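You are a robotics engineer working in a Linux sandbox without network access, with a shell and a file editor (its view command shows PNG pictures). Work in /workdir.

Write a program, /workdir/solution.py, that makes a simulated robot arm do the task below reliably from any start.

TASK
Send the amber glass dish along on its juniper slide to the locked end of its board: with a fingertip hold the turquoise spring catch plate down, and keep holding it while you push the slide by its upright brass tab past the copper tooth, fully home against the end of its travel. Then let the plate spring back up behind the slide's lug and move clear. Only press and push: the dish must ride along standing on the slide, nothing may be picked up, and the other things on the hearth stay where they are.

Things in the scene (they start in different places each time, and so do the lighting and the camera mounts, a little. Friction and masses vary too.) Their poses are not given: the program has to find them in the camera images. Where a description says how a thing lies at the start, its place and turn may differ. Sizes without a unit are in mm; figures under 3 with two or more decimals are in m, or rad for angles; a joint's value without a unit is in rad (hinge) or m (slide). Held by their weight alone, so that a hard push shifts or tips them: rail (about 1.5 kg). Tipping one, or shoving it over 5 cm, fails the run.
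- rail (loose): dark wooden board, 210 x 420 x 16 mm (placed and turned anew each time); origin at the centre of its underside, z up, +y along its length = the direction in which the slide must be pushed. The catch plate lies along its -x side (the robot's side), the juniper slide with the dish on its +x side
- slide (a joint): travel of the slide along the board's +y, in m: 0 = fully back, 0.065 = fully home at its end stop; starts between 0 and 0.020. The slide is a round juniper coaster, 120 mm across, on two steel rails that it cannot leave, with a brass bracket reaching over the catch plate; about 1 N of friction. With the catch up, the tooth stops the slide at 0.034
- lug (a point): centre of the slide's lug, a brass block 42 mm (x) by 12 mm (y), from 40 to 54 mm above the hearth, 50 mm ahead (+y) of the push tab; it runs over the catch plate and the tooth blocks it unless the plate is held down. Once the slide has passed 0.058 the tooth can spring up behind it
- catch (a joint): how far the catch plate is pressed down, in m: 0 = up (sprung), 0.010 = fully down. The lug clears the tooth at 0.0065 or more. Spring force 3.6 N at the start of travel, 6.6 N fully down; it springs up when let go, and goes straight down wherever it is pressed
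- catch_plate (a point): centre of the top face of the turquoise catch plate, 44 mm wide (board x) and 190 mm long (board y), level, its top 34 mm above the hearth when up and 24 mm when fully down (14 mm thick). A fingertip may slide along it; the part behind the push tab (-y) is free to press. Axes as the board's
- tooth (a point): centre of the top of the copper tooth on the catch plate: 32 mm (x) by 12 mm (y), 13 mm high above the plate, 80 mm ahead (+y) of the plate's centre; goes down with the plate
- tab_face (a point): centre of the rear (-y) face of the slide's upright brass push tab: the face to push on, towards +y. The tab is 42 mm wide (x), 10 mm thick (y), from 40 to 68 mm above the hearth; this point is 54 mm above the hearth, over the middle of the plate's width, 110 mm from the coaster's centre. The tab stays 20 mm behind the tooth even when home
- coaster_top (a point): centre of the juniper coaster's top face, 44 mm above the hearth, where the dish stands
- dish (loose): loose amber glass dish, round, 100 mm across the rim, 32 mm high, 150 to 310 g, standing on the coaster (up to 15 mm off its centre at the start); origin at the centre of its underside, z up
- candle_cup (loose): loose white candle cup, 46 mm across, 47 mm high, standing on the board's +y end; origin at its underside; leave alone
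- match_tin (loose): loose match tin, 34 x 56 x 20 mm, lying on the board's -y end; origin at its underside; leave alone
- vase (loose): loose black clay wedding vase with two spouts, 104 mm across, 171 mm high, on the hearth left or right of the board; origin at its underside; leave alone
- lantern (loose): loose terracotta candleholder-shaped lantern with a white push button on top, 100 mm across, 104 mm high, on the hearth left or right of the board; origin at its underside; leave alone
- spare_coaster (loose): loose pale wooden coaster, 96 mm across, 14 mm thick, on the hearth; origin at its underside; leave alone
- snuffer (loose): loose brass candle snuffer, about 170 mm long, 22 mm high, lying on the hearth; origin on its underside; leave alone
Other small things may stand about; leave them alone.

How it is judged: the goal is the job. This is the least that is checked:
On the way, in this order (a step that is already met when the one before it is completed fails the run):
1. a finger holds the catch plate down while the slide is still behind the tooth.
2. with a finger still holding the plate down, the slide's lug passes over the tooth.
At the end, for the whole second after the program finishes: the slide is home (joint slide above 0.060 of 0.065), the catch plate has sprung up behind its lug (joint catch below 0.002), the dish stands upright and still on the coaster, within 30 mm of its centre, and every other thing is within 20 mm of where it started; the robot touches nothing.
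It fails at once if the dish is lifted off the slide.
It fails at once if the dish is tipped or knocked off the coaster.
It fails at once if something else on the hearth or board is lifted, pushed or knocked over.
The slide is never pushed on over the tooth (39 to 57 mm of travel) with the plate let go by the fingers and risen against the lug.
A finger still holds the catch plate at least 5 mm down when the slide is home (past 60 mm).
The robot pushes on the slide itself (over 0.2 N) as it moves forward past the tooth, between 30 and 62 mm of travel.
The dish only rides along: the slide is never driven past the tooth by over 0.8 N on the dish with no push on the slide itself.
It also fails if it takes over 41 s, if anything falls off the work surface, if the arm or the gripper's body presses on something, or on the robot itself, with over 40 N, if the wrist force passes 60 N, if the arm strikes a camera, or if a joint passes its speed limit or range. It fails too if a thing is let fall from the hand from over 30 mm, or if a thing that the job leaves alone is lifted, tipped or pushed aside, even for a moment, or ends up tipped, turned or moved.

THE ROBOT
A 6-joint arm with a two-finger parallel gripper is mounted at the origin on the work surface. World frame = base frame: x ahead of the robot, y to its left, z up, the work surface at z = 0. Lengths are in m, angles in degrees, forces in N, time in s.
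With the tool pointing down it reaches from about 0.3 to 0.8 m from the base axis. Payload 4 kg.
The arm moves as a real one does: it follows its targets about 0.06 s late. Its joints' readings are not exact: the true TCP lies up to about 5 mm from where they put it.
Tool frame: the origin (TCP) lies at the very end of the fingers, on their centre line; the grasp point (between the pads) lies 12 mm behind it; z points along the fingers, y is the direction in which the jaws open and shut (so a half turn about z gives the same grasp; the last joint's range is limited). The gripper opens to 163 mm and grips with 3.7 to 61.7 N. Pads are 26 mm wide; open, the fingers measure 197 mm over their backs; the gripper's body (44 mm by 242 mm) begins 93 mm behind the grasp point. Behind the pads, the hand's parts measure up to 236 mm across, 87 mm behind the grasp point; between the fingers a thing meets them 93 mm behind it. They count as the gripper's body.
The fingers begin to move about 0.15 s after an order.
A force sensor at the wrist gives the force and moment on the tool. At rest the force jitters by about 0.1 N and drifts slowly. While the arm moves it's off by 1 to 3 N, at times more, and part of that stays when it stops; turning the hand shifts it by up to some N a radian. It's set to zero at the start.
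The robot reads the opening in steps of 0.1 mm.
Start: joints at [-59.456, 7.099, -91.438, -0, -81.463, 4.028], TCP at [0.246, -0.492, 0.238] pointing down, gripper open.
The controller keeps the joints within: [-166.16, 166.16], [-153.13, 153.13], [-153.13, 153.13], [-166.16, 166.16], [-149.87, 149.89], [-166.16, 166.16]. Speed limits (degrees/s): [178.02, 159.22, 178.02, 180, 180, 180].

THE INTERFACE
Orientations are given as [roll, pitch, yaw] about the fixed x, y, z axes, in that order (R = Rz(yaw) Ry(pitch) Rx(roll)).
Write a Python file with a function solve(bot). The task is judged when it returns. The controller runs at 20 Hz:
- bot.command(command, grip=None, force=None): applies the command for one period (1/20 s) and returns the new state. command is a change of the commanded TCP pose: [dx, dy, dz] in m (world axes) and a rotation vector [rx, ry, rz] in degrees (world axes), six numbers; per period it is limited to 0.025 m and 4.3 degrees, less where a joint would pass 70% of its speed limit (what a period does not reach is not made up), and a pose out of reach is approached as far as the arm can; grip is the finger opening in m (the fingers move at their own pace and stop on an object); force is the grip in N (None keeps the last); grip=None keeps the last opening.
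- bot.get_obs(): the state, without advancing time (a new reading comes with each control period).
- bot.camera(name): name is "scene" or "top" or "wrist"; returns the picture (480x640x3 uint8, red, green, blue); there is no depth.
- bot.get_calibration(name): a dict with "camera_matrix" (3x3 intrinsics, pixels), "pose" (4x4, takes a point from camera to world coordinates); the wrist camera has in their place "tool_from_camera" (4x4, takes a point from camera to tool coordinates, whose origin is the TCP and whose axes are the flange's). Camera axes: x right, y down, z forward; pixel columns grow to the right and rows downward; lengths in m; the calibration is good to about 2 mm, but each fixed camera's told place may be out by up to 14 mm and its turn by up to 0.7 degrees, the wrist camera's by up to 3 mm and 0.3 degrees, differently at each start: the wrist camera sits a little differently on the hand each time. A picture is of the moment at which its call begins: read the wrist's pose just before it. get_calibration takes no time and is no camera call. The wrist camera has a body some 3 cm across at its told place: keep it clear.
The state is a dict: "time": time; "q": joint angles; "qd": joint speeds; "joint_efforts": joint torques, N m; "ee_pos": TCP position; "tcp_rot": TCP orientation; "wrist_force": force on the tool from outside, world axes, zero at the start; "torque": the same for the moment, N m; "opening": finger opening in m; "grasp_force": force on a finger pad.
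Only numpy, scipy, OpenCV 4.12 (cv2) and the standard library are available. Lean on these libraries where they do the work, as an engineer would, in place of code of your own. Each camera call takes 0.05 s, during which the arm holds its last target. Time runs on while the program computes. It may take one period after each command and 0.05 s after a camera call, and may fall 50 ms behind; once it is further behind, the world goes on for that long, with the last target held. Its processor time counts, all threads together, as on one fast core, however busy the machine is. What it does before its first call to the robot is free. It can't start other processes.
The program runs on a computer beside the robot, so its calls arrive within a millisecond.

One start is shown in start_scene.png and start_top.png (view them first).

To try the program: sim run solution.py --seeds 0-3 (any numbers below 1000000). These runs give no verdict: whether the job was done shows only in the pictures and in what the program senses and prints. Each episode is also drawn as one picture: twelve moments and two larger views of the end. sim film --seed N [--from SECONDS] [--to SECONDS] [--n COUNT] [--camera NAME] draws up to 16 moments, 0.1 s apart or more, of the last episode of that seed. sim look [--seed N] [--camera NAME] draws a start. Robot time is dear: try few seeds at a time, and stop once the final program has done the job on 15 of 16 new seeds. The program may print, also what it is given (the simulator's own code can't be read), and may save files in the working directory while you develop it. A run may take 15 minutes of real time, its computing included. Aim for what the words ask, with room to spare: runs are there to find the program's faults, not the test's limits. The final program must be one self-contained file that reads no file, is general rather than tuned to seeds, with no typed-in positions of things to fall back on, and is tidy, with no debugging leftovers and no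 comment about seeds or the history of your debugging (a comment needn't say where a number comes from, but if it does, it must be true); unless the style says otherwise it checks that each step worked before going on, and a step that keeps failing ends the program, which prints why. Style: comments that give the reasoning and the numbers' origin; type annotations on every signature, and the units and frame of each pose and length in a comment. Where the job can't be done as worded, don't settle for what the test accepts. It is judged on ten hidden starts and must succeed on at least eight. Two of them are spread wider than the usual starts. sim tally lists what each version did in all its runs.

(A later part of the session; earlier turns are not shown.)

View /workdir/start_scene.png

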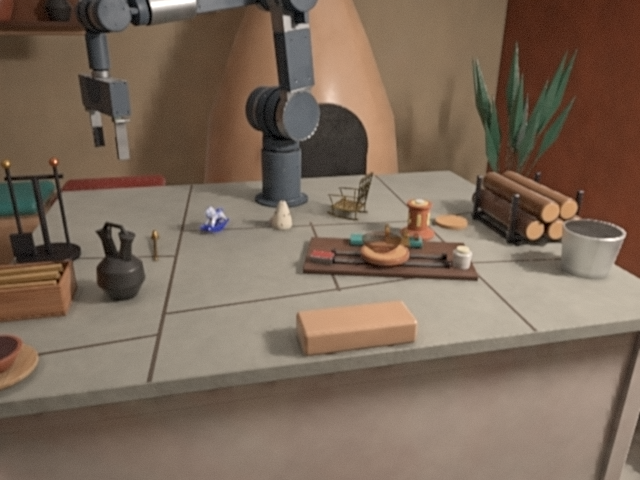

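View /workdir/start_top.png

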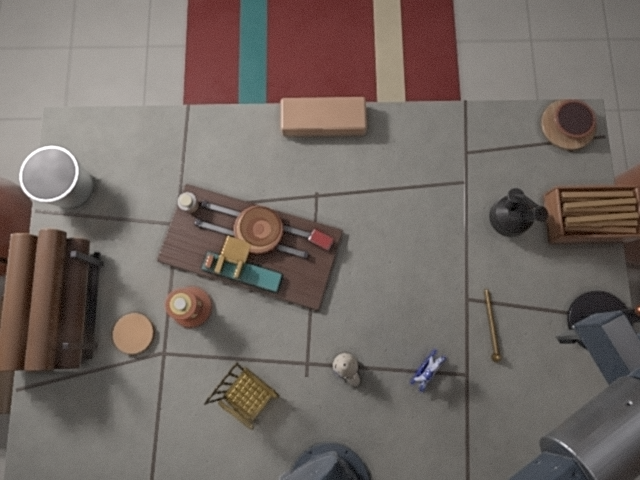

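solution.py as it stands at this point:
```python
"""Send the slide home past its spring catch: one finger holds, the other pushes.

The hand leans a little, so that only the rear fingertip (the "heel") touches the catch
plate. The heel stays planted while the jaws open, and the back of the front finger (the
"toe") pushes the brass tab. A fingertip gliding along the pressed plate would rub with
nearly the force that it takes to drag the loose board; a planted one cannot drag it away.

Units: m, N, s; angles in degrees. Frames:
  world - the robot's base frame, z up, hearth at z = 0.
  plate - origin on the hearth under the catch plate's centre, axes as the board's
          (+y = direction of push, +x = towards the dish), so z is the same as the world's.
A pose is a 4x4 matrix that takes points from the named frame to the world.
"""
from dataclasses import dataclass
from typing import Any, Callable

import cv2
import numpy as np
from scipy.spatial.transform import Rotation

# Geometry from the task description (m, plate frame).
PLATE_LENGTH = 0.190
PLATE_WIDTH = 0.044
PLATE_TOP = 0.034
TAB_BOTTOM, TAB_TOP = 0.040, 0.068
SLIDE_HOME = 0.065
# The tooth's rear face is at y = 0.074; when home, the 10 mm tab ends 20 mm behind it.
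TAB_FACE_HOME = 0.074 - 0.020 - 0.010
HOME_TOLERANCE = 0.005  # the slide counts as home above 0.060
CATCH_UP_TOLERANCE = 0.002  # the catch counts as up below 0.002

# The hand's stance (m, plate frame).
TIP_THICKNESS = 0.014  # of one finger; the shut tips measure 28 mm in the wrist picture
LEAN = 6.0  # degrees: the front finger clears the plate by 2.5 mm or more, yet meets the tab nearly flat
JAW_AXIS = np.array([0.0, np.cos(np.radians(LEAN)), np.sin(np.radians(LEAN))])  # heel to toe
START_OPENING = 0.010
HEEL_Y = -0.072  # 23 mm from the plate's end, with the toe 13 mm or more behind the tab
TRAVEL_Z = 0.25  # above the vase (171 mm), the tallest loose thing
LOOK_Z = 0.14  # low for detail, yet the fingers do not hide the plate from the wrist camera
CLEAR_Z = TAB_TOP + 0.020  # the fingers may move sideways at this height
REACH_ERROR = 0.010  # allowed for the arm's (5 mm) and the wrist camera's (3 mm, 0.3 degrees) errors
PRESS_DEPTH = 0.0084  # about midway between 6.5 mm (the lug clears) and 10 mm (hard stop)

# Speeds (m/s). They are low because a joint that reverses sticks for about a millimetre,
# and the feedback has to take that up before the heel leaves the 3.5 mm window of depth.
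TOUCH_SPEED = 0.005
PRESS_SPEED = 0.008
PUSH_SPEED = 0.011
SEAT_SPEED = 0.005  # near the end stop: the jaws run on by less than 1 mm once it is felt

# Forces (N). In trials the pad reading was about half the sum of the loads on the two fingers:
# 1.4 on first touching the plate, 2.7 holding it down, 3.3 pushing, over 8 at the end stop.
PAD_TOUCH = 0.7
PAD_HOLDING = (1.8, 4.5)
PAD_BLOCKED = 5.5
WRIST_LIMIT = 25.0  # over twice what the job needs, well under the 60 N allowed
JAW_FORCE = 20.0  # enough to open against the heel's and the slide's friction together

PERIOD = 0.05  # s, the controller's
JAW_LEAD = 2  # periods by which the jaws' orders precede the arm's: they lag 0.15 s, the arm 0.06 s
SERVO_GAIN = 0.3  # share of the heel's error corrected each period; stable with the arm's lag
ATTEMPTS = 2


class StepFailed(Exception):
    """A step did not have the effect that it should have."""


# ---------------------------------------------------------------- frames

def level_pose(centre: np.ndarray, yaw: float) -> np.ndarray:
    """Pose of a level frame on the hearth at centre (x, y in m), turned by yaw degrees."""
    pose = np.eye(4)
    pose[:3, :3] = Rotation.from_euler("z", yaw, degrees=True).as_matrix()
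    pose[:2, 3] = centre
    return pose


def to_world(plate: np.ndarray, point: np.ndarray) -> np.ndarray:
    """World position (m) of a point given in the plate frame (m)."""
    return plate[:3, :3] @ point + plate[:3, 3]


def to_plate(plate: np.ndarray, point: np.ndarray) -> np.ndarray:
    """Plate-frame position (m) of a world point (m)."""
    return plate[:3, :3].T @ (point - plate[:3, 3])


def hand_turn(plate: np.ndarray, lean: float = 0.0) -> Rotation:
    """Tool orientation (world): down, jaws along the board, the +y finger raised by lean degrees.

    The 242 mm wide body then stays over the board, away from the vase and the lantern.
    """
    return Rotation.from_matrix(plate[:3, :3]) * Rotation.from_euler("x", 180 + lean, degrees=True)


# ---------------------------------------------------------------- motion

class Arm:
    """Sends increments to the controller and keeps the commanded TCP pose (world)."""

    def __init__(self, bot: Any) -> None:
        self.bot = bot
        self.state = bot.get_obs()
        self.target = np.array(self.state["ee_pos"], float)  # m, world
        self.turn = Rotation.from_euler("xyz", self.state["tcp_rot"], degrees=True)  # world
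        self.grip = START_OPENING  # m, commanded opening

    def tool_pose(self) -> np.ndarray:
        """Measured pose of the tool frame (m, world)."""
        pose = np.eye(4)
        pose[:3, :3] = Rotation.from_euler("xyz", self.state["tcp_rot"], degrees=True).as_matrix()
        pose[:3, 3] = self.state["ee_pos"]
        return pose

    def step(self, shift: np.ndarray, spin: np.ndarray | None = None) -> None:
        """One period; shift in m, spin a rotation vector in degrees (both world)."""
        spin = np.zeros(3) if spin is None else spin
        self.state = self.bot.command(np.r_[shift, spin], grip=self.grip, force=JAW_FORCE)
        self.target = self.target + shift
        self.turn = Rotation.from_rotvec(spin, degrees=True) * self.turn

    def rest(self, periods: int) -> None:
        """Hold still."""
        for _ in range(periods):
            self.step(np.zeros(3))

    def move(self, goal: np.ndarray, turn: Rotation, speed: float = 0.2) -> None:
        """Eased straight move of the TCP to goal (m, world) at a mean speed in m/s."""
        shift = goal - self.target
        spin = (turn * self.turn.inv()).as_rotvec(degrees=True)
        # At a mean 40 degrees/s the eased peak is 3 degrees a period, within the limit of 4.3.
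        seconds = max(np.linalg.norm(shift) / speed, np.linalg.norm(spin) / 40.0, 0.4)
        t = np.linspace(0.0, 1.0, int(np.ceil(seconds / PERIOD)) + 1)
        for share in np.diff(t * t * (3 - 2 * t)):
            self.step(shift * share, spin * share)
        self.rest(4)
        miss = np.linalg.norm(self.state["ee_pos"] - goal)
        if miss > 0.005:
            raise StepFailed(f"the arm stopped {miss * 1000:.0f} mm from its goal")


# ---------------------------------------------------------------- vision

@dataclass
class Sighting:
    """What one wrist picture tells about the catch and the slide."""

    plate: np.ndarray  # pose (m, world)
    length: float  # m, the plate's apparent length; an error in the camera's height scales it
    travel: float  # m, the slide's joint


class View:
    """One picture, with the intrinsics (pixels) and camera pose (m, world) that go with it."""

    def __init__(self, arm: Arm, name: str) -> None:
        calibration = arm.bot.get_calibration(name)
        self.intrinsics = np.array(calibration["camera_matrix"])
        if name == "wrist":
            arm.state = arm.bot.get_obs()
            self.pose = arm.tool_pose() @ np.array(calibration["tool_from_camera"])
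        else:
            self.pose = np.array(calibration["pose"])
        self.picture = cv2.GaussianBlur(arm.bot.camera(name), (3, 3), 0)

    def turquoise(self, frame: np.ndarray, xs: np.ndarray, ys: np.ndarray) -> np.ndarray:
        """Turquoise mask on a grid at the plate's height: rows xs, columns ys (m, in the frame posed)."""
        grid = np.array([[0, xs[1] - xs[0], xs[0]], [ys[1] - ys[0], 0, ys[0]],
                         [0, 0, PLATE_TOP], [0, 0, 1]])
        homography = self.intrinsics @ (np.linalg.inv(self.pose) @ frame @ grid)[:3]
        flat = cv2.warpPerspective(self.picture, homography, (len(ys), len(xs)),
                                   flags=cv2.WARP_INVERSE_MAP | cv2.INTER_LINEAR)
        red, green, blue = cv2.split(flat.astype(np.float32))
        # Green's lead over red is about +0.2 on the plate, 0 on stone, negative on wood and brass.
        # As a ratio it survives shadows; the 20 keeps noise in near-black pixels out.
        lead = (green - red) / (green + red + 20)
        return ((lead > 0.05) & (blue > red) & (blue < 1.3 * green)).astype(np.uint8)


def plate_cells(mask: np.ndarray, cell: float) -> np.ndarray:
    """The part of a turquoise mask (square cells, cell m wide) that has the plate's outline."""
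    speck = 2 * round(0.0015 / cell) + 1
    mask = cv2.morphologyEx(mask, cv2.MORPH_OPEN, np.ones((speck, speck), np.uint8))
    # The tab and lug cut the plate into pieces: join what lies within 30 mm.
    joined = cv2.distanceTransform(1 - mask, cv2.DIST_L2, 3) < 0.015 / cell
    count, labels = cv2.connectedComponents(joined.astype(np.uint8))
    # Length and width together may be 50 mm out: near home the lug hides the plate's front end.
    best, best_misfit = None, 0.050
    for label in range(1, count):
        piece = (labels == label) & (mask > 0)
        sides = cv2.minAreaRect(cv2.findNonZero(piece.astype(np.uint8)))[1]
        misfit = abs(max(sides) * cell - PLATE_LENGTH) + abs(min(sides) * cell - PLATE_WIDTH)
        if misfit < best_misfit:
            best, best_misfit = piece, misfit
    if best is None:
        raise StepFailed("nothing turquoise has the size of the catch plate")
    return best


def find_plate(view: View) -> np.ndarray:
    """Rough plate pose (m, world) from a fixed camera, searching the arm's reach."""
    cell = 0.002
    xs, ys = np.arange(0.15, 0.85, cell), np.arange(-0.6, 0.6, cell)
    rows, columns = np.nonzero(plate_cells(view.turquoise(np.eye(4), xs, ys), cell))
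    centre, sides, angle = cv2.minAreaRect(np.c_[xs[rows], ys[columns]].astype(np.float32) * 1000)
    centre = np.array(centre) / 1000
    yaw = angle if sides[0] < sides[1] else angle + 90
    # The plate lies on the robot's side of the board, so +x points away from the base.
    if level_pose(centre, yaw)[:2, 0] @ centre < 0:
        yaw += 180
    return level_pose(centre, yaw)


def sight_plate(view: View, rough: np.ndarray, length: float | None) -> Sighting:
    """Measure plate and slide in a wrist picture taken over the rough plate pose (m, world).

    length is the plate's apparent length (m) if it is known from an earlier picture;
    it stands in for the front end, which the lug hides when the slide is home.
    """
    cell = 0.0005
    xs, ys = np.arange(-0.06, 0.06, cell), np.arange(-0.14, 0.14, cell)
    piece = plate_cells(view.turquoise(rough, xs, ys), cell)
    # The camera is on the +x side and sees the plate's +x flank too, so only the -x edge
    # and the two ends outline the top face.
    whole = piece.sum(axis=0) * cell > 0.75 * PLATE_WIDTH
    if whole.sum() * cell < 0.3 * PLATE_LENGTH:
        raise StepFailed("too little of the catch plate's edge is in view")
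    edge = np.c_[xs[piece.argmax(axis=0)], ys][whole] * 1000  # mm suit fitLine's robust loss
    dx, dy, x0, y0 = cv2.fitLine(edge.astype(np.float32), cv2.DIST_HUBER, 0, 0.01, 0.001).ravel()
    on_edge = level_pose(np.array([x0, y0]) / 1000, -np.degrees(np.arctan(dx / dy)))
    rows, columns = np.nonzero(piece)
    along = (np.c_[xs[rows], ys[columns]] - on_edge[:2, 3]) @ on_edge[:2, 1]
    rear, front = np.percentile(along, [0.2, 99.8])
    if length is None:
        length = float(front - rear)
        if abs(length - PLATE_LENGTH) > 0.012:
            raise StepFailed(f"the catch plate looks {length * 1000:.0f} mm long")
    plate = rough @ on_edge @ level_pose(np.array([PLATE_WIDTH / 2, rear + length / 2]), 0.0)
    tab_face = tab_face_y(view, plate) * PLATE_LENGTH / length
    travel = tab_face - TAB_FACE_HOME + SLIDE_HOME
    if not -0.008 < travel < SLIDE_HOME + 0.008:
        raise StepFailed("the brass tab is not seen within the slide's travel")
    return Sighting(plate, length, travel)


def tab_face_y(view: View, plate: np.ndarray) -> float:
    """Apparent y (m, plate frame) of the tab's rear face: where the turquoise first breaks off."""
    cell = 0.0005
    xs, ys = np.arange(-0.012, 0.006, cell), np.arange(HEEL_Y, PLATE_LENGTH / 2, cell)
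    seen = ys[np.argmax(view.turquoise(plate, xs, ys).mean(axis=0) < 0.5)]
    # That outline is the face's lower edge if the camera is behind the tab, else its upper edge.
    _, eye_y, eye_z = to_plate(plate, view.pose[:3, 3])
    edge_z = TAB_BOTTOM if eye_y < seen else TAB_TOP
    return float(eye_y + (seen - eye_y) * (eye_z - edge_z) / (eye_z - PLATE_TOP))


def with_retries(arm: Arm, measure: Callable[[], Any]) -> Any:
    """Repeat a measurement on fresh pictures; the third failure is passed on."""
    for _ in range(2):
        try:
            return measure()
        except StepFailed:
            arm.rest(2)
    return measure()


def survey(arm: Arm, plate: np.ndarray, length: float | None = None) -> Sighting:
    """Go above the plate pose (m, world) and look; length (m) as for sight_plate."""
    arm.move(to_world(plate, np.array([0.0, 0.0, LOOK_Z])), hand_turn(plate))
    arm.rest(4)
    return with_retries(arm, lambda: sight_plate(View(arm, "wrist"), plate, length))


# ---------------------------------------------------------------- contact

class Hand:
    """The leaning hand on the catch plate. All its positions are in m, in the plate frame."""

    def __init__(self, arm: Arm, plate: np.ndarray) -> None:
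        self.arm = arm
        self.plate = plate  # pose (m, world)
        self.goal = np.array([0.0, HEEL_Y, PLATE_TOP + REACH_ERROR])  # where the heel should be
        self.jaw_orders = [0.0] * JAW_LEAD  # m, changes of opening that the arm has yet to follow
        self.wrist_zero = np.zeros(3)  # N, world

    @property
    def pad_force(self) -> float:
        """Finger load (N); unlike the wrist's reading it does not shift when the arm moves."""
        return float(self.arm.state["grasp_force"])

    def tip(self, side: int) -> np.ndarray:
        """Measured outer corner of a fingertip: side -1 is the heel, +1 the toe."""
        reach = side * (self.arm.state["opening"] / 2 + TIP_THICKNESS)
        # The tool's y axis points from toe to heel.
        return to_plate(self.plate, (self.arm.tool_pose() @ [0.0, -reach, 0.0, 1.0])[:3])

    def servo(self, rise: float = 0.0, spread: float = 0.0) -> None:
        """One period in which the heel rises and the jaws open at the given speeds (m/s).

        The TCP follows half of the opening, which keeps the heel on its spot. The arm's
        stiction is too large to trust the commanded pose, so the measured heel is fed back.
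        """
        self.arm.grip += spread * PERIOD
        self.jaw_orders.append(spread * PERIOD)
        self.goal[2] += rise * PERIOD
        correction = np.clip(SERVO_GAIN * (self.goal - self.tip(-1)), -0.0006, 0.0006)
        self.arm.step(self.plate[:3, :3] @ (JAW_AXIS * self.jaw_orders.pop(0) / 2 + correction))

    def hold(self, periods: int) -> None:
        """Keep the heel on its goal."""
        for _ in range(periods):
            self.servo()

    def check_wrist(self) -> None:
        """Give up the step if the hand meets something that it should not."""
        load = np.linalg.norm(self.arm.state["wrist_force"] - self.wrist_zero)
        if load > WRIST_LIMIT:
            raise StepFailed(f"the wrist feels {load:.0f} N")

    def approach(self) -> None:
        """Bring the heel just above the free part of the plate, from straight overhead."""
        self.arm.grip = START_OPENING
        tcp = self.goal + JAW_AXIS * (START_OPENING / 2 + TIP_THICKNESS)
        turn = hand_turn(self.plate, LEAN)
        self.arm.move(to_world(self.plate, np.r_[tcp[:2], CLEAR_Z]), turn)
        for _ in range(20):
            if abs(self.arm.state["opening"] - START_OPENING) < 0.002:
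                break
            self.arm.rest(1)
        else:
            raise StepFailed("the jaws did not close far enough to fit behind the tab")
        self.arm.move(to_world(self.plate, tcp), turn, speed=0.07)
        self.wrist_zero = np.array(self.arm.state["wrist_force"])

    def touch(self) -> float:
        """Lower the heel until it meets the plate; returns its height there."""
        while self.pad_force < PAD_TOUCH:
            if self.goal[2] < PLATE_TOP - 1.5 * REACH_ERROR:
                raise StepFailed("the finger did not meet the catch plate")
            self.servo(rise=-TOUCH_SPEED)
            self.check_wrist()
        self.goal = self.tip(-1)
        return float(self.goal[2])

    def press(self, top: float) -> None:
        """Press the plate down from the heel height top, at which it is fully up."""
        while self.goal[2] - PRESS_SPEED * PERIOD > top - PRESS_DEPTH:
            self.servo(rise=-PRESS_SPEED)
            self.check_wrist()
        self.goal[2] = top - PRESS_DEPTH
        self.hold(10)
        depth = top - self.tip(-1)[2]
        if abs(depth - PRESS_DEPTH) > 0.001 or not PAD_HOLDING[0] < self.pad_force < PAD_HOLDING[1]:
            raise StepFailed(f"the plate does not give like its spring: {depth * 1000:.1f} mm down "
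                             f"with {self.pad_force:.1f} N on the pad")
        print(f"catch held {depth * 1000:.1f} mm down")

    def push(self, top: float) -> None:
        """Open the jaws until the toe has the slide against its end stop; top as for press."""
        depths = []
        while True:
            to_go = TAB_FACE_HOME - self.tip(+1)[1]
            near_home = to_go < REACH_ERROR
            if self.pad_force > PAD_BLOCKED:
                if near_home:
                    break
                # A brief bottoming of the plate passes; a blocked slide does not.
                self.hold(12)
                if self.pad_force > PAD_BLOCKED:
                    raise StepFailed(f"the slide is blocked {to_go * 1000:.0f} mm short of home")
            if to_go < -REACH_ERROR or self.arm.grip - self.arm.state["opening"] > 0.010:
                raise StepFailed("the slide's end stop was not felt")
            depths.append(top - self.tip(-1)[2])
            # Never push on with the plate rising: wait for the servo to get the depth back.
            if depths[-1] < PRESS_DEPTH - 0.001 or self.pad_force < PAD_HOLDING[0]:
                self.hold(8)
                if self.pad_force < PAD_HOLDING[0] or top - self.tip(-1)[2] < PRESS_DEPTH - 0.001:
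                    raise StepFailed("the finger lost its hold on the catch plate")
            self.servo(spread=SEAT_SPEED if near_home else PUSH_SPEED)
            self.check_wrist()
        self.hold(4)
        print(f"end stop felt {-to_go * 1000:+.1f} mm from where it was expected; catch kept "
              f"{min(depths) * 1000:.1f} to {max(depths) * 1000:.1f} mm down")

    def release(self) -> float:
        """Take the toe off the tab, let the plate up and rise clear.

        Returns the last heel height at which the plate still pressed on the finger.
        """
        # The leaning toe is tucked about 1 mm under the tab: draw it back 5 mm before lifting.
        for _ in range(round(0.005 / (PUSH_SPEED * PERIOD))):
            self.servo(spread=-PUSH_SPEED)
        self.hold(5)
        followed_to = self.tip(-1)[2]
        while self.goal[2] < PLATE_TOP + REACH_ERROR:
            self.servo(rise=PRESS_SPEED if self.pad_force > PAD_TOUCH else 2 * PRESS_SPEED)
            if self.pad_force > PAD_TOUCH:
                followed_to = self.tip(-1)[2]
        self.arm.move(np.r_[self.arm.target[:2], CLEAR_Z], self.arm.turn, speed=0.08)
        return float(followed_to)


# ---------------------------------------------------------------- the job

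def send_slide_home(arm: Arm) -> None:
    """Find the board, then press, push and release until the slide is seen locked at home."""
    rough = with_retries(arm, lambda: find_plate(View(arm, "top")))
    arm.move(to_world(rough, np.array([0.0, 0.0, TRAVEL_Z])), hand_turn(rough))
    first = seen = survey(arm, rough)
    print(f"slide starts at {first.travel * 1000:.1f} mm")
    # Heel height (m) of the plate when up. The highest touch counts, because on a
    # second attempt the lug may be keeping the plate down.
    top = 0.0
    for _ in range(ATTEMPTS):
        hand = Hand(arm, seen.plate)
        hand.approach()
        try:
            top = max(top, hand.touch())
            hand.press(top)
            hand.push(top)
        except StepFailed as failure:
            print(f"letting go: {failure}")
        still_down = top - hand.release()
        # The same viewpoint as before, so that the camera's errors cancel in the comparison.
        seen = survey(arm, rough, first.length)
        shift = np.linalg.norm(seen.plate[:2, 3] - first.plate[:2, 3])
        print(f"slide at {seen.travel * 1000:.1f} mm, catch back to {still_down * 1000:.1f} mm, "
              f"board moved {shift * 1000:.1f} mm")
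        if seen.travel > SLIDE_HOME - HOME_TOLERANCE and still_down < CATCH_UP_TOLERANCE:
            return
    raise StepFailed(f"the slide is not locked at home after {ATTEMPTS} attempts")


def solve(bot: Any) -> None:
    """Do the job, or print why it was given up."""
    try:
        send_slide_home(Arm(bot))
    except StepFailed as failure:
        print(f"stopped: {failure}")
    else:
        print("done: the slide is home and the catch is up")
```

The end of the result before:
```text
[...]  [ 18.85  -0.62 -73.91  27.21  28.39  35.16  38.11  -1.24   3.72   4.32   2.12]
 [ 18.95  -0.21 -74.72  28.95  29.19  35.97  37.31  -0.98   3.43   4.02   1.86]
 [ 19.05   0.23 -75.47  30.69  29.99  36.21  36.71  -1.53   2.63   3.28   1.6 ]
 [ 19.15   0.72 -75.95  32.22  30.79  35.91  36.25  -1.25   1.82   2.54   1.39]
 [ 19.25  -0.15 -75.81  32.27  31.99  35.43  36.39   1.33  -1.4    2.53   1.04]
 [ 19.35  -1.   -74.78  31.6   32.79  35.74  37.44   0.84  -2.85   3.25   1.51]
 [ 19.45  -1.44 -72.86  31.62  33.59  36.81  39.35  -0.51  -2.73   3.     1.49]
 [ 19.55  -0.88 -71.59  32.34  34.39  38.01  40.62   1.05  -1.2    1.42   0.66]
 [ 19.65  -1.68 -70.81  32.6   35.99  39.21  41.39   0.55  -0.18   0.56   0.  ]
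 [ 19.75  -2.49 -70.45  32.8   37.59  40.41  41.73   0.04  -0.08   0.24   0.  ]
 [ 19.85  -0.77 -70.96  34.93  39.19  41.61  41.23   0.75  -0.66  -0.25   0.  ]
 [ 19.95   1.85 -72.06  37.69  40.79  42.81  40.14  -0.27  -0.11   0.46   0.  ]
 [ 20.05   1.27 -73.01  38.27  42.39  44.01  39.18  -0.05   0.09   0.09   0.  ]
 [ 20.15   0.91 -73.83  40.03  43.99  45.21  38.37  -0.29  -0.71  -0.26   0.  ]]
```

```bash
cd /workdir; cat > v.py <<'E'
import pickle,glob,numpy as np,cv2,time,solution as S
out=[]
for f in sorted(glob.glob('d/r_*')):
    L,V=pickle.load(open(f,'rb'));ln=None
    for pic,pose,K,r,l in V:
        v=S.View.__new__(S.View);v.picture,v.pose,v.intrinsics=pic,pose,K
        t=time.time();s=S.sight_plate(v,r,ln);ln=s.length;print(f,s.length,s.travel,time.time()-t)
        xs,ys=np.arange(-.04,.04,.0002),np.arange(-.12,.12,.0002)
        m=v.turquoise(s.plate,xs,ys)
        g=np.array([[0,.0002,xs[0]],[.0002,0,ys[0]],[0,0,.034],[0,0,1]])
        w=cv2.warpPerspective(pic,K@(np.linalg.inv(pose)@s.plate@g)[:3],(len(ys),len(xs)),flags=cv2.WARP_INVERSE_MAP|1)[...,::-1].copy()
        cv2.drawContours(w,cv2.findContours(m,1,1)[0],-1,(0,0,255),1);cv2.rectangle(w,(125,90),(1075,310),(255,255,255));out.append(w)
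cv2.imwrite('z.png',np.vstack(out))
E
python3 v.py
```

View /workdir/z.png

```text
d/r_1316.pk 0.1884407467781506 0.001274592493174298 0.007631540298461914
d/r_1316.pk 0.1884407467781506 0.06920548590546935 0.005292177200317383
```

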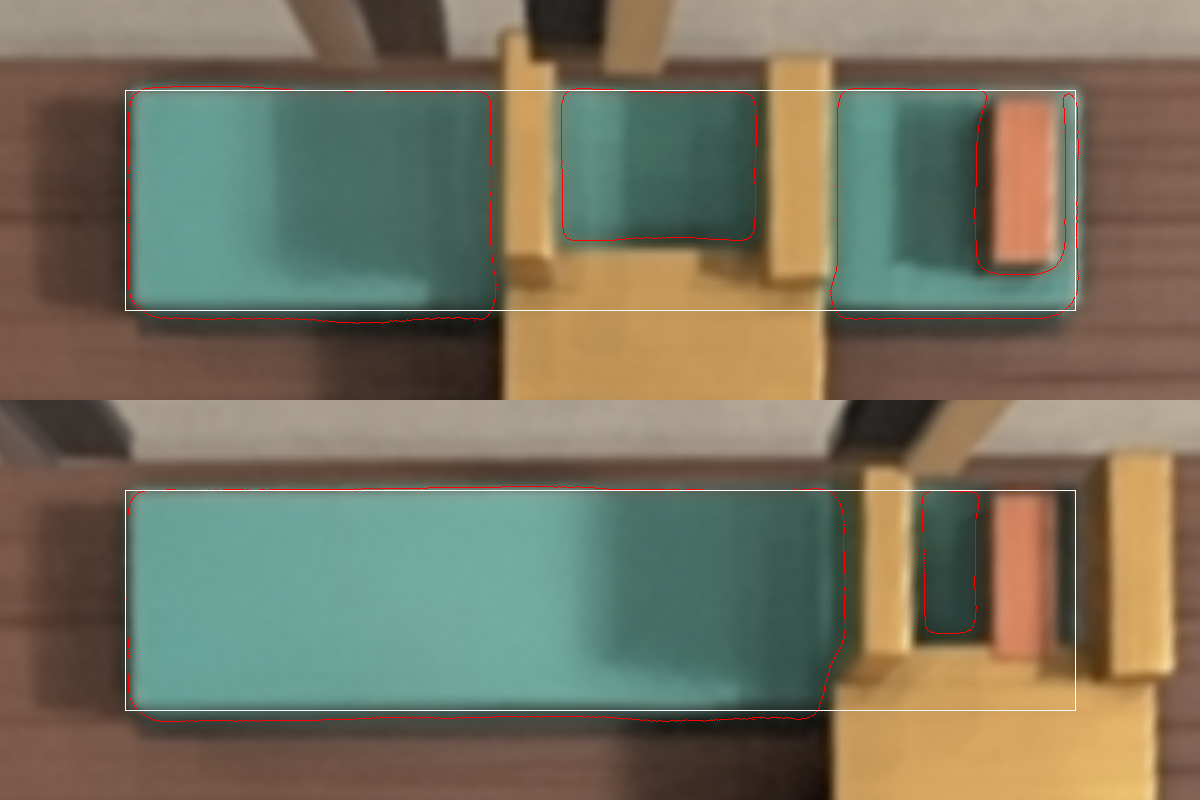

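```bash
cd /workdir; python3 - <<'E'
s=open('solution.py').read()
def rep(a,b):
    global s
    assert s.count(a)==1,a
    s=s.replace(a,b)
rep('''START_OPENING = 0.010
HEEL_Y = -0.072  # 23 mm from the plate's end, with the toe 13 mm or more behind the tab
''','''LEAST_OPENING = 0.010
HEEL_Y = -0.072  # 23 mm from the plate's end
TOE_GAP = 0.015  # left between toe and tab on the way down; 13 mm with the slide fully back
''')
rep('''LOOK_Z = 0.14  # low for detail, yet the fingers do not hide the plate from the wrist camera
''','''LOOK_POINT = np.array([-0.02, 0.0, 0.14])  # TCP: low for detail, set back so the fingers hide nothing
''')
rep('''SERVO_GAIN = 0.3  # share of the heel's error corrected each period; stable with the arm's lag
''','''# Share of the heel's error (plate x, y, z) corrected each period. Only the depth is critical;
# strong sideways corrections make the sticky joints hunt, which disturbs the depth.
SERVO_GAINS = np.array([0.03, 0.1, 0.3])
''')
rep("self.grip = START_OPENING  # m","self.grip = LEAST_OPENING  # m")
rep("np.arange(-0.06, 0.06, cell), np.arange(-0.14, 0.14, cell)","np.arange(-0.07, 0.07, cell), np.arange(-0.15, 0.15, cell)")
rep('''    if not -0.008 < travel < SLIDE_HOME + 0.008:
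''','''    # The brass mirrors the plate a little, so the reading may be some 4 mm out.
    if not -0.012 < travel < SLIDE_HOME + 0.012:
''')
rep("to_world(plate, np.array([0.0, 0.0, LOOK_Z]))","to_world(plate, LOOK_POINT)")
rep("to_world(rough, np.array([0.0, 0.0, TRAVEL_Z]))","to_world(rough, np.r_[LOOK_POINT[:2], TRAVEL_Z])")
a=s.index("    def servo(");b=s.index("    def hold(")
s=s[:a]+'''    def servo(self, spread: float = 0.0) -> None:
        """One period of steering the heel to its goal while the jaws open at spread m/s.

        The TCP follows half of the opening, which keeps the heel on its spot. The arm's
        stiction is too large to trust the commanded pose, so the measured heel is fed back.
        """
        self.arm.grip += spread * PERIOD
        self.jaw_orders.append(spread * PERIOD)
        limit = PRESS_SPEED * PERIOD
        correction = np.clip(SERVO_GAINS * (self.goal - self.tip(-1)), -limit, limit)
        self.arm.step(self.plate[:3, :3] @ (JAW_AXIS * self.jaw_orders.pop(0) / 2 + correction))

'''+s[b:]
a=s.index("    def approach(");b=s.index("        depth = top - self.tip(-1)[2]\n")
s=s[:a]+'''    def approach(self, travel: float) -> None:
        """Bring the heel just above the plate, and the toe behind the tab of a slide at travel m."""
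        toe_y = TAB_FACE_HOME - SLIDE_HOME + travel - TOE_GAP
        self.arm.grip = max(LEAST_OPENING, toe_y - HEEL_Y - 2 * TIP_THICKNESS)
        tcp = self.goal + JAW_AXIS * (self.arm.grip / 2 + TIP_THICKNESS)
        turn = hand_turn(self.plate, LEAN)
        self.arm.move(to_world(self.plate, np.r_[tcp[:2], CLEAR_Z]), turn)
        for _ in range(20):
            if abs(self.arm.state["opening"] - self.arm.grip) < 0.002:
                break
            self.arm.rest(1)
        else:
            raise StepFailed("the jaws did not reach the opening that fits behind the tab")
        self.arm.move(to_world(self.plate, tcp), turn, speed=0.07)
        self.wrist_zero = np.array(self.arm.state["wrist_force"])

    def touch(self) -> float:
        """Lower the heel until it meets the plate; returns its height there.

        A steady descent without feedback keeps the joints sliding, so the height is sharp.
        """
        while self.pad_force < PAD_TOUCH:
            if self.arm.target[2] < PLATE_TOP - 1.5 * REACH_ERROR:
                raise StepFailed("the finger did not meet the catch plate")
            self.arm.step(np.array([0.0, 0.0, -TOUCH_SPEED * PERIOD]))
            self.check_wrist()
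        return float(self.tip(-1)[2])

    def press(self, top: float) -> None:
        """Press the plate down from the heel height top, at which it is fully up."""
        self.goal = np.r_[self.tip(-1)[:2], top - PRESS_DEPTH]
        for _ in range(round((PRESS_DEPTH / PRESS_SPEED + 0.5) / PERIOD)):  # 0.5 s to settle
            self.servo()
            self.check_wrist()
'''+s[b:]
rep('''        depths = []
''','''        depths = [top - self.tip(-1)[2]]
''')
rep('''        while self.goal[2] < PLATE_TOP + REACH_ERROR:
            self.servo(rise=PRESS_SPEED if self.pad_force > PAD_TOUCH else 2 * PRESS_SPEED)
''','''        while self.arm.target[2] < PLATE_TOP + 1.5 * REACH_ERROR:
            speed = PRESS_SPEED if self.pad_force > PAD_TOUCH else 3 * PRESS_SPEED
            self.arm.step(np.array([0.0, 0.0, speed * PERIOD]))
''')
rep("hand.approach()","hand.approach(seen.travel)")
rep('''        self.goal = np.array([0.0, HEEL_Y''','''        self.goal = np.array([0.0, HEEL_Y''')
rep('''        for _ in range(round(0.005 / (PUSH''','''        self.goal[:2] = self.tip(-1)[:2]
        for _ in range(round(0.005 / (PUSH''')
rep('''        self.goal[:2] = self.tip(-1)[:2]
''','')
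open('solution.py','w').write(s)
E
sim run solution.py --seeds 10-13
```

```text
seed 10: ran (22.4 s)
  peaks (forces smoothed over 0.04 s; joint_speed as a share of its limit): {'wrist_N': 8.19, 'joint_speed': 0.22}
  printed:
    slide starts at 9.7 mm
    catch held 8.5 mm down
    end stop felt -2.5 mm from where it was expected; catch kept 7.6 to 8.8 mm down
    slide at 66.9 mm, catch back to 0.0 mm, board moved 0.7 mm
    done: the slide is home and the catch is up
seed 11: ran (23.55 s)
  peaks (forces smoothed over 0.04 s; joint_speed as a share of its limit): {'wrist_N': 7.89, 'joint_speed': 0.25}
  printed:
    slide starts at 3.2 mm
    catch held 8.5 mm down
    end stop felt +2.3 mm from where it was expected; catch kept 8.4 to 9.0 mm down
    slide at 69.7 mm, catch back to 0.2 mm, board moved 1.1 mm
    done: the slide is home and the catch is up
seed 12: ran (22.9 s)
  peaks (forces smoothed over 0.04 s; joint_speed as a share of its limit): {'wrist_N': 9.4, 'joint_speed': 0.25}
  printed:
    slide starts at 6.2 mm
    catch held 8.5 mm down
    end stop felt -0.1 mm from where it was expected; catch kept 8.0 to 8.9 mm down
    slide at 66.6 mm, catch back to 0.2 mm, board moved 2.0 mm
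    done: the slide is home and the catch is up
seed 13: ran (23.35 s)
  peaks (forces smoothed over 0.04 s; joint_speed as a share of its limit): {'wrist_N': 8.22, 'joint_speed': 0.29}
  printed:
    slide starts at 1.0 mm
    catch held 8.5 mm down
    end stop felt +1.8 mm from where it was expected; catch kept 8.1 to 8.9 mm down
    slide at 66.1 mm, catch back to 0.0 mm, board moved 0.6 mm
    done: the slide is home and the catch is up
seed 10 drawn, picture: /workdir/pics/film_12_10.png
seed 11 drawn, picture: /workdir/pics/film_12_11.png
seed 12 drawn, picture: /workdir/pics/film_12_12.png
seed 13 drawn, picture: /workdir/pics/film_12_13.png
4 run
```

```bash
cd /workdir; python3 - <<'E'
s=open('solution.py').read()
a="# The leaning toe is tucked about 1 mm under the tab: draw it back 5 mm before lifting."
assert a in s
s=s.replace(a,"# The toe ends just below the tab's lower edge: close 5 mm, so that it rises without rubbing.")
open('solution.py','w').write(s)
E
for s in $(seq 500 529); do sim look --seed $s --camera top >/dev/null; done
python3 - <<'E'
import pickle,cv2,numpy as np,solution as S,time
cal,_=pickle.load(open('d/ex.pk','rb'))
for i in range(500,530):
    v=S.View.__new__(S.View);v.picture=cv2.GaussianBlur(cv2.imread(f'pics/look_{i}.png')[...,::-1].copy(),(3,3),0);v.pose=cal['top']['pose'];v.intrinsics=cal['top']['camera_matrix']
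    t=time.time();p=S.find_plate(v);t=time.time()-t
    xs,ys=np.arange(.15,.85,.002),np.arange(-.6,.6,.002);m=v.turquoise(np.eye(4),xs,ys);c=S.plate_cells(m,.002)
    print(i,p[:2,3].round(3),round(np.degrees(np.arctan2(p[1,0],p[0,0]))),np.round(np.sort(cv2.minAreaRect(cv2.findNonZero(c.astype('u1')))[1])*2),m.sum()-c.sum(),round(t,3))
E
sed -n 255,400p solution.py
```

```text
    seen = ys[np.argmax(view.turquoise(plate, xs, ys).mean(axis=0) < 0.5)]
    # That outline is the face's lower edge if the camera is behind the tab, else its upper edge.
    _, eye_y, eye_z = to_plate(plate, view.pose[:3, 3])
    edge_z = TAB_BOTTOM if eye_y < seen else TAB_TOP
    return float(eye_y + (seen - eye_y) * (eye_z - edge_z) / (eye_z - PLATE_TOP))


def with_retries(arm: Arm, measure: Callable[[], Any]) -> Any:
    """Repeat a measurement on fresh pictures; the third failure is passed on."""
    for _ in range(2):
        try:
            return measure()
        except StepFailed:
            arm.rest(2)
    return measure()


def survey(arm: Arm, plate: np.ndarray, length: float | None = None) -> Sighting:
    """Go above the plate pose (m, world) and look; length (m) as for sight_plate."""
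    arm.move(to_world(plate, LOOK_POINT), hand_turn(plate))
    arm.rest(4)
    return with_retries(arm, lambda: sight_plate(View(arm, "wrist"), plate, length))


# ---------------------------------------------------------------- contact

class Hand:
    """The leaning hand on the catch plate. All its positions are in m, in the plate frame."""

    def __init__(self, arm: Arm, plate: np.ndarray) -> None:
        self.arm = arm
        self.plate = plate  # pose (m, world)
        self.goal = np.array([0.0, HEEL_Y, PLATE_TOP + REACH_ERROR])  # where the heel should be
        self.jaw_orders = [0.0] * JAW_LEAD  # m, changes of opening that the arm has yet to follow
        self.wrist_zero = np.zeros(3)  # N, world

    @property
    def pad_force(self) -> float:
        """Finger load (N); unlike the wrist's reading it does not shift when the arm moves."""
        return float(self.arm.state["grasp_force"])

    def tip(self, side: int) -> np.ndarray:
        """Measured outer corner of a fingertip: side -1 is the heel, +1 the toe."""
        reach = side * (self.arm.state["opening"] / 2 + TIP_THICKNESS)
        # The tool's y axis points from toe to heel.
        return to_plate(self.plate, (self.arm.tool_pose() @ [0.0, -reach, 0.0, 1.0])[:3])

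    def servo(self, spread: float = 0.0) -> None:
        """One period of steering the heel to its goal while the jaws open at spread m/s.

        The TCP follows half of the opening, which keeps the heel on its spot. The arm's
        stiction is too large to trust the commanded pose, so the measured heel is fed back.
        """
        self.arm.grip += spread * PERIOD
        self.jaw_orders.append(spread * PERIOD)
        limit = PRESS_SPEED * PERIOD
        correction = np.clip(SERVO_GAINS * (self.goal - self.tip(-1)), -limit, limit)
        self.arm.step(self.plate[:3, :3] @ (JAW_AXIS * self.jaw_orders.pop(0) / 2 + correction))

    def hold(self, periods: int) -> None:
        """Keep the heel on its goal."""
        for _ in range(periods):
            self.servo()

    def check_wrist(self) -> None:
        """Give up the step if the hand meets something that it should not."""
        load = np.linalg.norm(self.arm.state["wrist_force"] - self.wrist_zero)
        if load > WRIST_LIMIT:
            raise StepFailed(f"the wrist feels {load:.0f} N")

    def approach(self, travel: float) -> None:
        """Bring the heel just above the plate, and the toe behind the tab of a slide at travel m."""
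        toe_y = TAB_FACE_HOME - SLIDE_HOME + travel - TOE_GAP
        self.arm.grip = max(LEAST_OPENING, toe_y - HEEL_Y - 2 * TIP_THICKNESS)
        tcp = self.goal + JAW_AXIS * (self.arm.grip / 2 + TIP_THICKNESS)
        turn = hand_turn(self.plate, LEAN)
        self.arm.move(to_world(self.plate, np.r_[tcp[:2], CLEAR_Z]), turn)
        for _ in range(20):
            if abs(self.arm.state["opening"] - self.arm.grip) < 0.002:
                break
            self.arm.rest(1)
        else:
            raise StepFailed("the jaws did not reach the opening that fits behind the tab")
        self.arm.move(to_world(self.plate, tcp), turn, speed=0.07)
        self.wrist_zero = np.array(self.arm.state["wrist_force"])

    def touch(self) -> float:
        """Lower the heel until it meets the plate; returns its height there.

        A steady descent without feedback keeps the joints sliding, so the height is sharp.
        """
        while self.pad_force < PAD_TOUCH:
            if self.arm.target[2] < PLATE_TOP - 1.5 * REACH_ERROR:
                raise StepFailed("the finger did not meet the catch plate")
            self.arm.step(np.array([0.0, 0.0, -TOUCH_SPEED * PERIOD]))
            self.check_wrist()
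        return float(self.tip(-1)[2])

    def press(self, top: float) -> None:
        """Press the plate down from the heel height top, at which it is fully up."""
        self.goal = np.r_[self.tip(-1)[:2], top - PRESS_DEPTH]
        for _ in range(round((PRESS_DEPTH / PRESS_SPEED + 0.5) / PERIOD)):  # 0.5 s to settle
            self.servo()
            self.check_wrist()
        depth = top - self.tip(-1)[2]
        if abs(depth - PRESS_DEPTH) > 0.001 or not PAD_HOLDING[0] < self.pad_force < PAD_HOLDING[1]:
            raise StepFailed(f"the plate does not give like its spring: {depth * 1000:.1f} mm down "
                             f"with {self.pad_force:.1f} N on the pad")
        print(f"catch held {depth * 1000:.1f} mm down")

    def push(self, top: float) -> None:
        """Open the jaws until the toe has the slide against its end stop; top as for press."""
        depths = [top - self.tip(-1)[2]]
        while True:
            to_go = TAB_FACE_HOME - self.tip(+1)[1]
            near_home = to_go < REACH_ERROR
            if self.pad_force > PAD_BLOCKED:
                if near_home:
                    break
                # A brief bottoming of the plate passes; a blocked slide does not.
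                self.hold(12)
                if self.pad_force > PAD_BLOCKED:
                    raise StepFailed(f"the slide is blocked {to_go * 1000:.0f} mm short of home")
            if to_go < -REACH_ERROR or self.arm.grip - self.arm.state["opening"] > 0.010:
                raise StepFailed("the slide's end stop was not felt")
            depths.append(top - self.tip(-1)[2])
            # Never push on with the plate rising: wait for the servo to get the depth back.
            if depths[-1] < PRESS_DEPTH - 0.001 or self.pad_force < PAD_HOLDING[0]:
                self.hold(8)
                if self.pad_force < PAD_HOLDING[0] or top - self.tip(-1)[2] < PRESS_DEPTH - 0.001:
                    raise StepFailed("the finger lost its hold on the catch plate")
            self.servo(spread=SEAT_SPEED if near_home else PUSH_SPEED)
            self.check_wrist()
        self.hold(4)
        print(f"end stop felt {-to_go * 1000:+.1f} mm from where it was expected; catch kept "
              f"{min(depths) * 1000:.1f} to {max(depths) * 1000:.1f} mm down")

    def release(self) -> float:
        """Take the toe off the tab, let the plate up and rise clear.

        Returns the last heel height at which the plate still pressed on the finger.
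        """
        # The toe ends just below the tab's lower edge: close 5 mm, so that it rises without rubbing.
        for _ in range(round(0.005 / (PUSH_SPEED * PERIOD))):
            self.servo(spread=-PUSH_SPEED)
        self.hold(5)
[ WARN:0@0.166] global loadsave.cpp:275 findDecoder imread_('pics/look_500.png'): can't open/read file: check file path/integrity
Traceback (most recent call last):
  File "<stdin>", line 4, in <module>
TypeError: 'NoneType' object is not subscriptable
```

```bash
cd /workdir; ls -t pics | head -50 | tr '\n' ' '; sim look --seed 500 --camera top
```

```text
look_36.png look_35.png look_34.png look_33.png look_32.png look_31.png look_30.png look_29.png look_28.png look_27.png look_26.png look_25.png look_24.png look_23.png look_22.png look_21.png look_20.png look_19.png look_18.png look_17.png look_16.png look_15.png look_14.png look_13.png look_12.png look_11.png look_10.png look_9.png look_8.png look_7.png film_12_13.png film_12_12.png film_12_11.png film_12_10.png film_8_3.png part_0_3.png film_7_3.png film_7_2.png film_7_1.png film_7_0.png film_3_2.png film_2_2.png film_1_1.png look_6.png look_5.png look_4.png look_3.png look_2.png look_1.png picture: /workdir/pics/look_37.png
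```

```bash
cd /workdir; python3 - <<'E'
import pickle,cv2,numpy as np,solution as S,time
cal,_=pickle.load(open('d/ex.pk','rb'))
for i in range(1,37):
    v=S.View.__new__(S.View);v.picture=cv2.GaussianBlur(cv2.imread(f'pics/look_{i}.png')[...,::-1].copy(),(3,3),0);v.pose=cal['top']['pose'];v.intrinsics=cal['top']['camera_matrix']
    t=time.time();p=S.find_plate(v);t=time.time()-t
    xs,ys=np.arange(.15,.85,.002),np.arange(-.6,.6,.002);m=v.turquoise(np.eye(4),xs,ys);c=S.plate_cells(m,.002)
    print(i,p[:2,3].round(3),round(np.degrees(np.arctan2(p[1,0],p[0,0]))),np.round(np.sort(cv2.minAreaRect(cv2.findNonZero(c.astype('u1')))[1])*2),int(m.sum())-c.sum(),round(t,3))
E
```

```text
1 [0.516 0.046] 25 [ 55. 193.] 13 0.008
2 [0.498 0.095] -18 [ 51. 191.] 7 0.006
3 [ 0.525 -0.126] 0 [ 50. 192.] 32 0.005
4 [ 0.53  -0.035] -31 [ 50. 192.] 10 0.005
5 [ 0.496 -0.01 ] -9 [ 54. 195.] 16 0.005
6 [0.58  0.094] -9 [ 52. 190.] 7 0.006
7 [0.521 0.131] -8 [ 49. 172.] 8 0.005
8 [0.616 0.094] 0 [ 52. 192.] 15 0.006
9 [ 0.49  -0.108] -6 [ 50. 191.] 14 0.006
10 [0.506 0.011] 0 [ 48. 190.] 38 0.005
11 [ 0.48  -0.119] 13 [ 52. 196.] 24 0.004
12 [0.463 0.032] 27 [ 52. 194.] 29 0.006
13 [ 0.539 -0.027] -11 [ 49. 193.] 8 0.006
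14 [ 0.496 -0.096] -1 [ 50. 192.] 24 0.006
15 [0.499 0.059] -23 [ 50. 192.] 7 0.006
16 [0.489 0.087] 3 [ 50. 192.] 16 0.005
17 [0.525 0.114] -8 [ 50. 170.] 13 0.005
18 [ 0.54  -0.027] 21 [ 50. 194.] 10 0.005
19 [0.491 0.181] -19 [ 47. 176.] 7 0.005
20 [ 0.583 -0.056] -7 [ 50. 194.] 5 0.005
21 [0.495 0.133] -9 [ 50. 175.] 25 0.005
22 [ 0.45  -0.114] 27 [ 53. 195.] 8 0.004
23 [0.409 0.014] 3 [ 48. 190.] 9 0.004
24 [ 0.453 -0.068] -23 [ 52. 197.] 33 0.004
25 [ 0.519 -0.005] 10 [ 52. 195.] 8 0.004
26 [ 0.415 -0.021] 1 [ 48. 187.] 32 0.005
27 [ 0.551 -0.023] -15 [ 51. 187.] 24 0.005
28 [ 0.504 -0.058] -24 [ 49. 191.] 13 0.005
29 [0.424 0.06 ] -15 [ 49. 176.] 19 0.004
30 [ 0.443 -0.024] 9 [ 48. 168.] 14 0.004
31 [ 0.565 -0.063] -16 [ 51. 194.] 17 0.004
32 [ 0.528 -0.004] -29 [ 52. 188.] 13 0.004
33 [ 0.561 -0.046] 19 [ 50. 196.] 32 0.004
34 [0.455 0.038] 2 [ 52. 192.] 22 0.004
35 [ 0.508 -0.097] -21 [ 49. 192.] 13 0.004
36 [ 0.449 -0.017] -17 [ 50. 191.] 56 0.005
```

```bash
cd /workdir; python3 - <<'E'
s=open('solution.py').read()
def rep(a,b):
    global s
    assert s.count(a)==1,a
    s=s.replace(a,b)
rep('''    # Length and width together may be 50 mm out: near home the lug hides the plate's front end.
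    best, best_misfit = None, 0.050
''','''    # Length and width together may be 75 mm out: lug and tooth can hide the plate's front 50 mm.
    best, best_misfit = None, 0.075
''')
rep("np.arange(-0.15, 0.15, cell)","np.arange(-0.17, 0.17, cell)")
open('solution.py','w').write(s)
E
sim run solution.py --seeds 518-525 | grep -v drawn
```

```text
seed 518: ran (22.55 s)
  peaks (forces smoothed over 0.04 s; joint_speed as a share of its limit): {'wrist_N': 8.2, 'joint_speed': 0.25}
  printed:
    slide starts at 4.1 mm
    catch held 8.5 mm down
    end stop felt -2.6 mm from where it was expected; catch kept 7.5 to 9.2 mm down
    slide at 65.6 mm, catch back to 0.2 mm, board moved 0.6 mm
    done: the slide is home and the catch is up
seed 519: ran (22.8 s)
  peaks (forces smoothed over 0.04 s; joint_speed as a share of its limit): {'wrist_N': 7.57, 'joint_speed': 0.26}
  printed:
    slide starts at 5.6 mm
    catch held 8.5 mm down
    end stop felt +1.9 mm from where it was expected; catch kept 7.5 to 9.0 mm down
    slide at 68.7 mm, catch back to 0.4 mm, board moved 1.0 mm
    done: the slide is home and the catch is up
seed 520: ran (22.1 s)
  peaks (forces smoothed over 0.04 s; joint_speed as a share of its limit): {'wrist_N': 8.36, 'joint_speed': 0.23}
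  printed:
    slide starts at 14.1 mm
    catch held 8.5 mm down
    end stop felt -1.6 mm from where it was expected; catch kept 7.2 to 9.1 mm down
    slide at 62.8 mm, catch back to 0.1 mm, board moved 0.5 mm
    done: the slide is home and the catch is up
seed 521: ran (21.25 s)
  peaks (forces smoothed over 0.04 s; joint_speed as a share of its limit): {'wrist_N': 8.75, 'joint_speed': 0.22}
  printed:
    slide starts at 16.2 mm
    catch held 8.5 mm down
    end stop felt -1.2 mm from where it was expected; catch kept 7.6 to 8.9 mm down
    slide at 62.2 mm, catch back to 0.2 mm, board moved 1.1 mm
    done: the slide is home and the catch is up
seed 522: ran (21.6 s)
  peaks (forces smoothed over 0.04 s; joint_speed as a share of its limit): {'wrist_N': 8.27, 'joint_speed': 0.25}
  printed:
    slide starts at 19.8 mm
    catch held 8.5 mm down
    end stop felt +1.8 mm from where it was expected; catch kept 8.3 to 8.8 mm down
    slide at 66.4 mm, catch back to 0.5 mm, board moved 1.1 mm
    done: the slide is home and the catch is up
seed 523: ran (21.9 s)
  peaks (forces smoothed over 0.04 s; joint_speed as a share of its limit): {'wrist_N': 7.88, 'joint_speed': 0.22}
  printed:
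    slide starts at 12.9 mm
    catch held 8.5 mm down
    end stop felt -2.1 mm from where it was expected; catch kept 7.3 to 9.1 mm down
    slide at 66.8 mm, catch back to 0.1 mm, board moved 0.6 mm
    done: the slide is home and the catch is up
seed 524: ran (21.8 s)
  peaks (forces smoothed over 0.04 s; joint_speed as a share of its limit): {'wrist_N': 7.74, 'joint_speed': 0.26}
  printed:
    slide starts at 13.6 mm
    catch held 8.5 mm down
    end stop felt +0.9 mm from where it was expected; catch kept 8.3 to 9.0 mm down
    slide at 65.8 mm, catch back to 0.3 mm, board moved 0.9 mm
    done: the slide is home and the catch is up
seed 525: ran (22.15 s)
  peaks (forces smoothed over 0.04 s; joint_speed as a share of its limit): {'wrist_N': 8.11, 'joint_speed': 0.27}
  printed:
    slide starts at 10.9 mm
    catch held 8.5 mm down
    end stop felt +0.4 mm from where it was expected; catch kept 8.2 to 8.9 mm down
    slide at 67.6 mm, catch back to -0.0 mm, board moved 1.1 mm
    done: the slide is home and the catch is up
8 run
```

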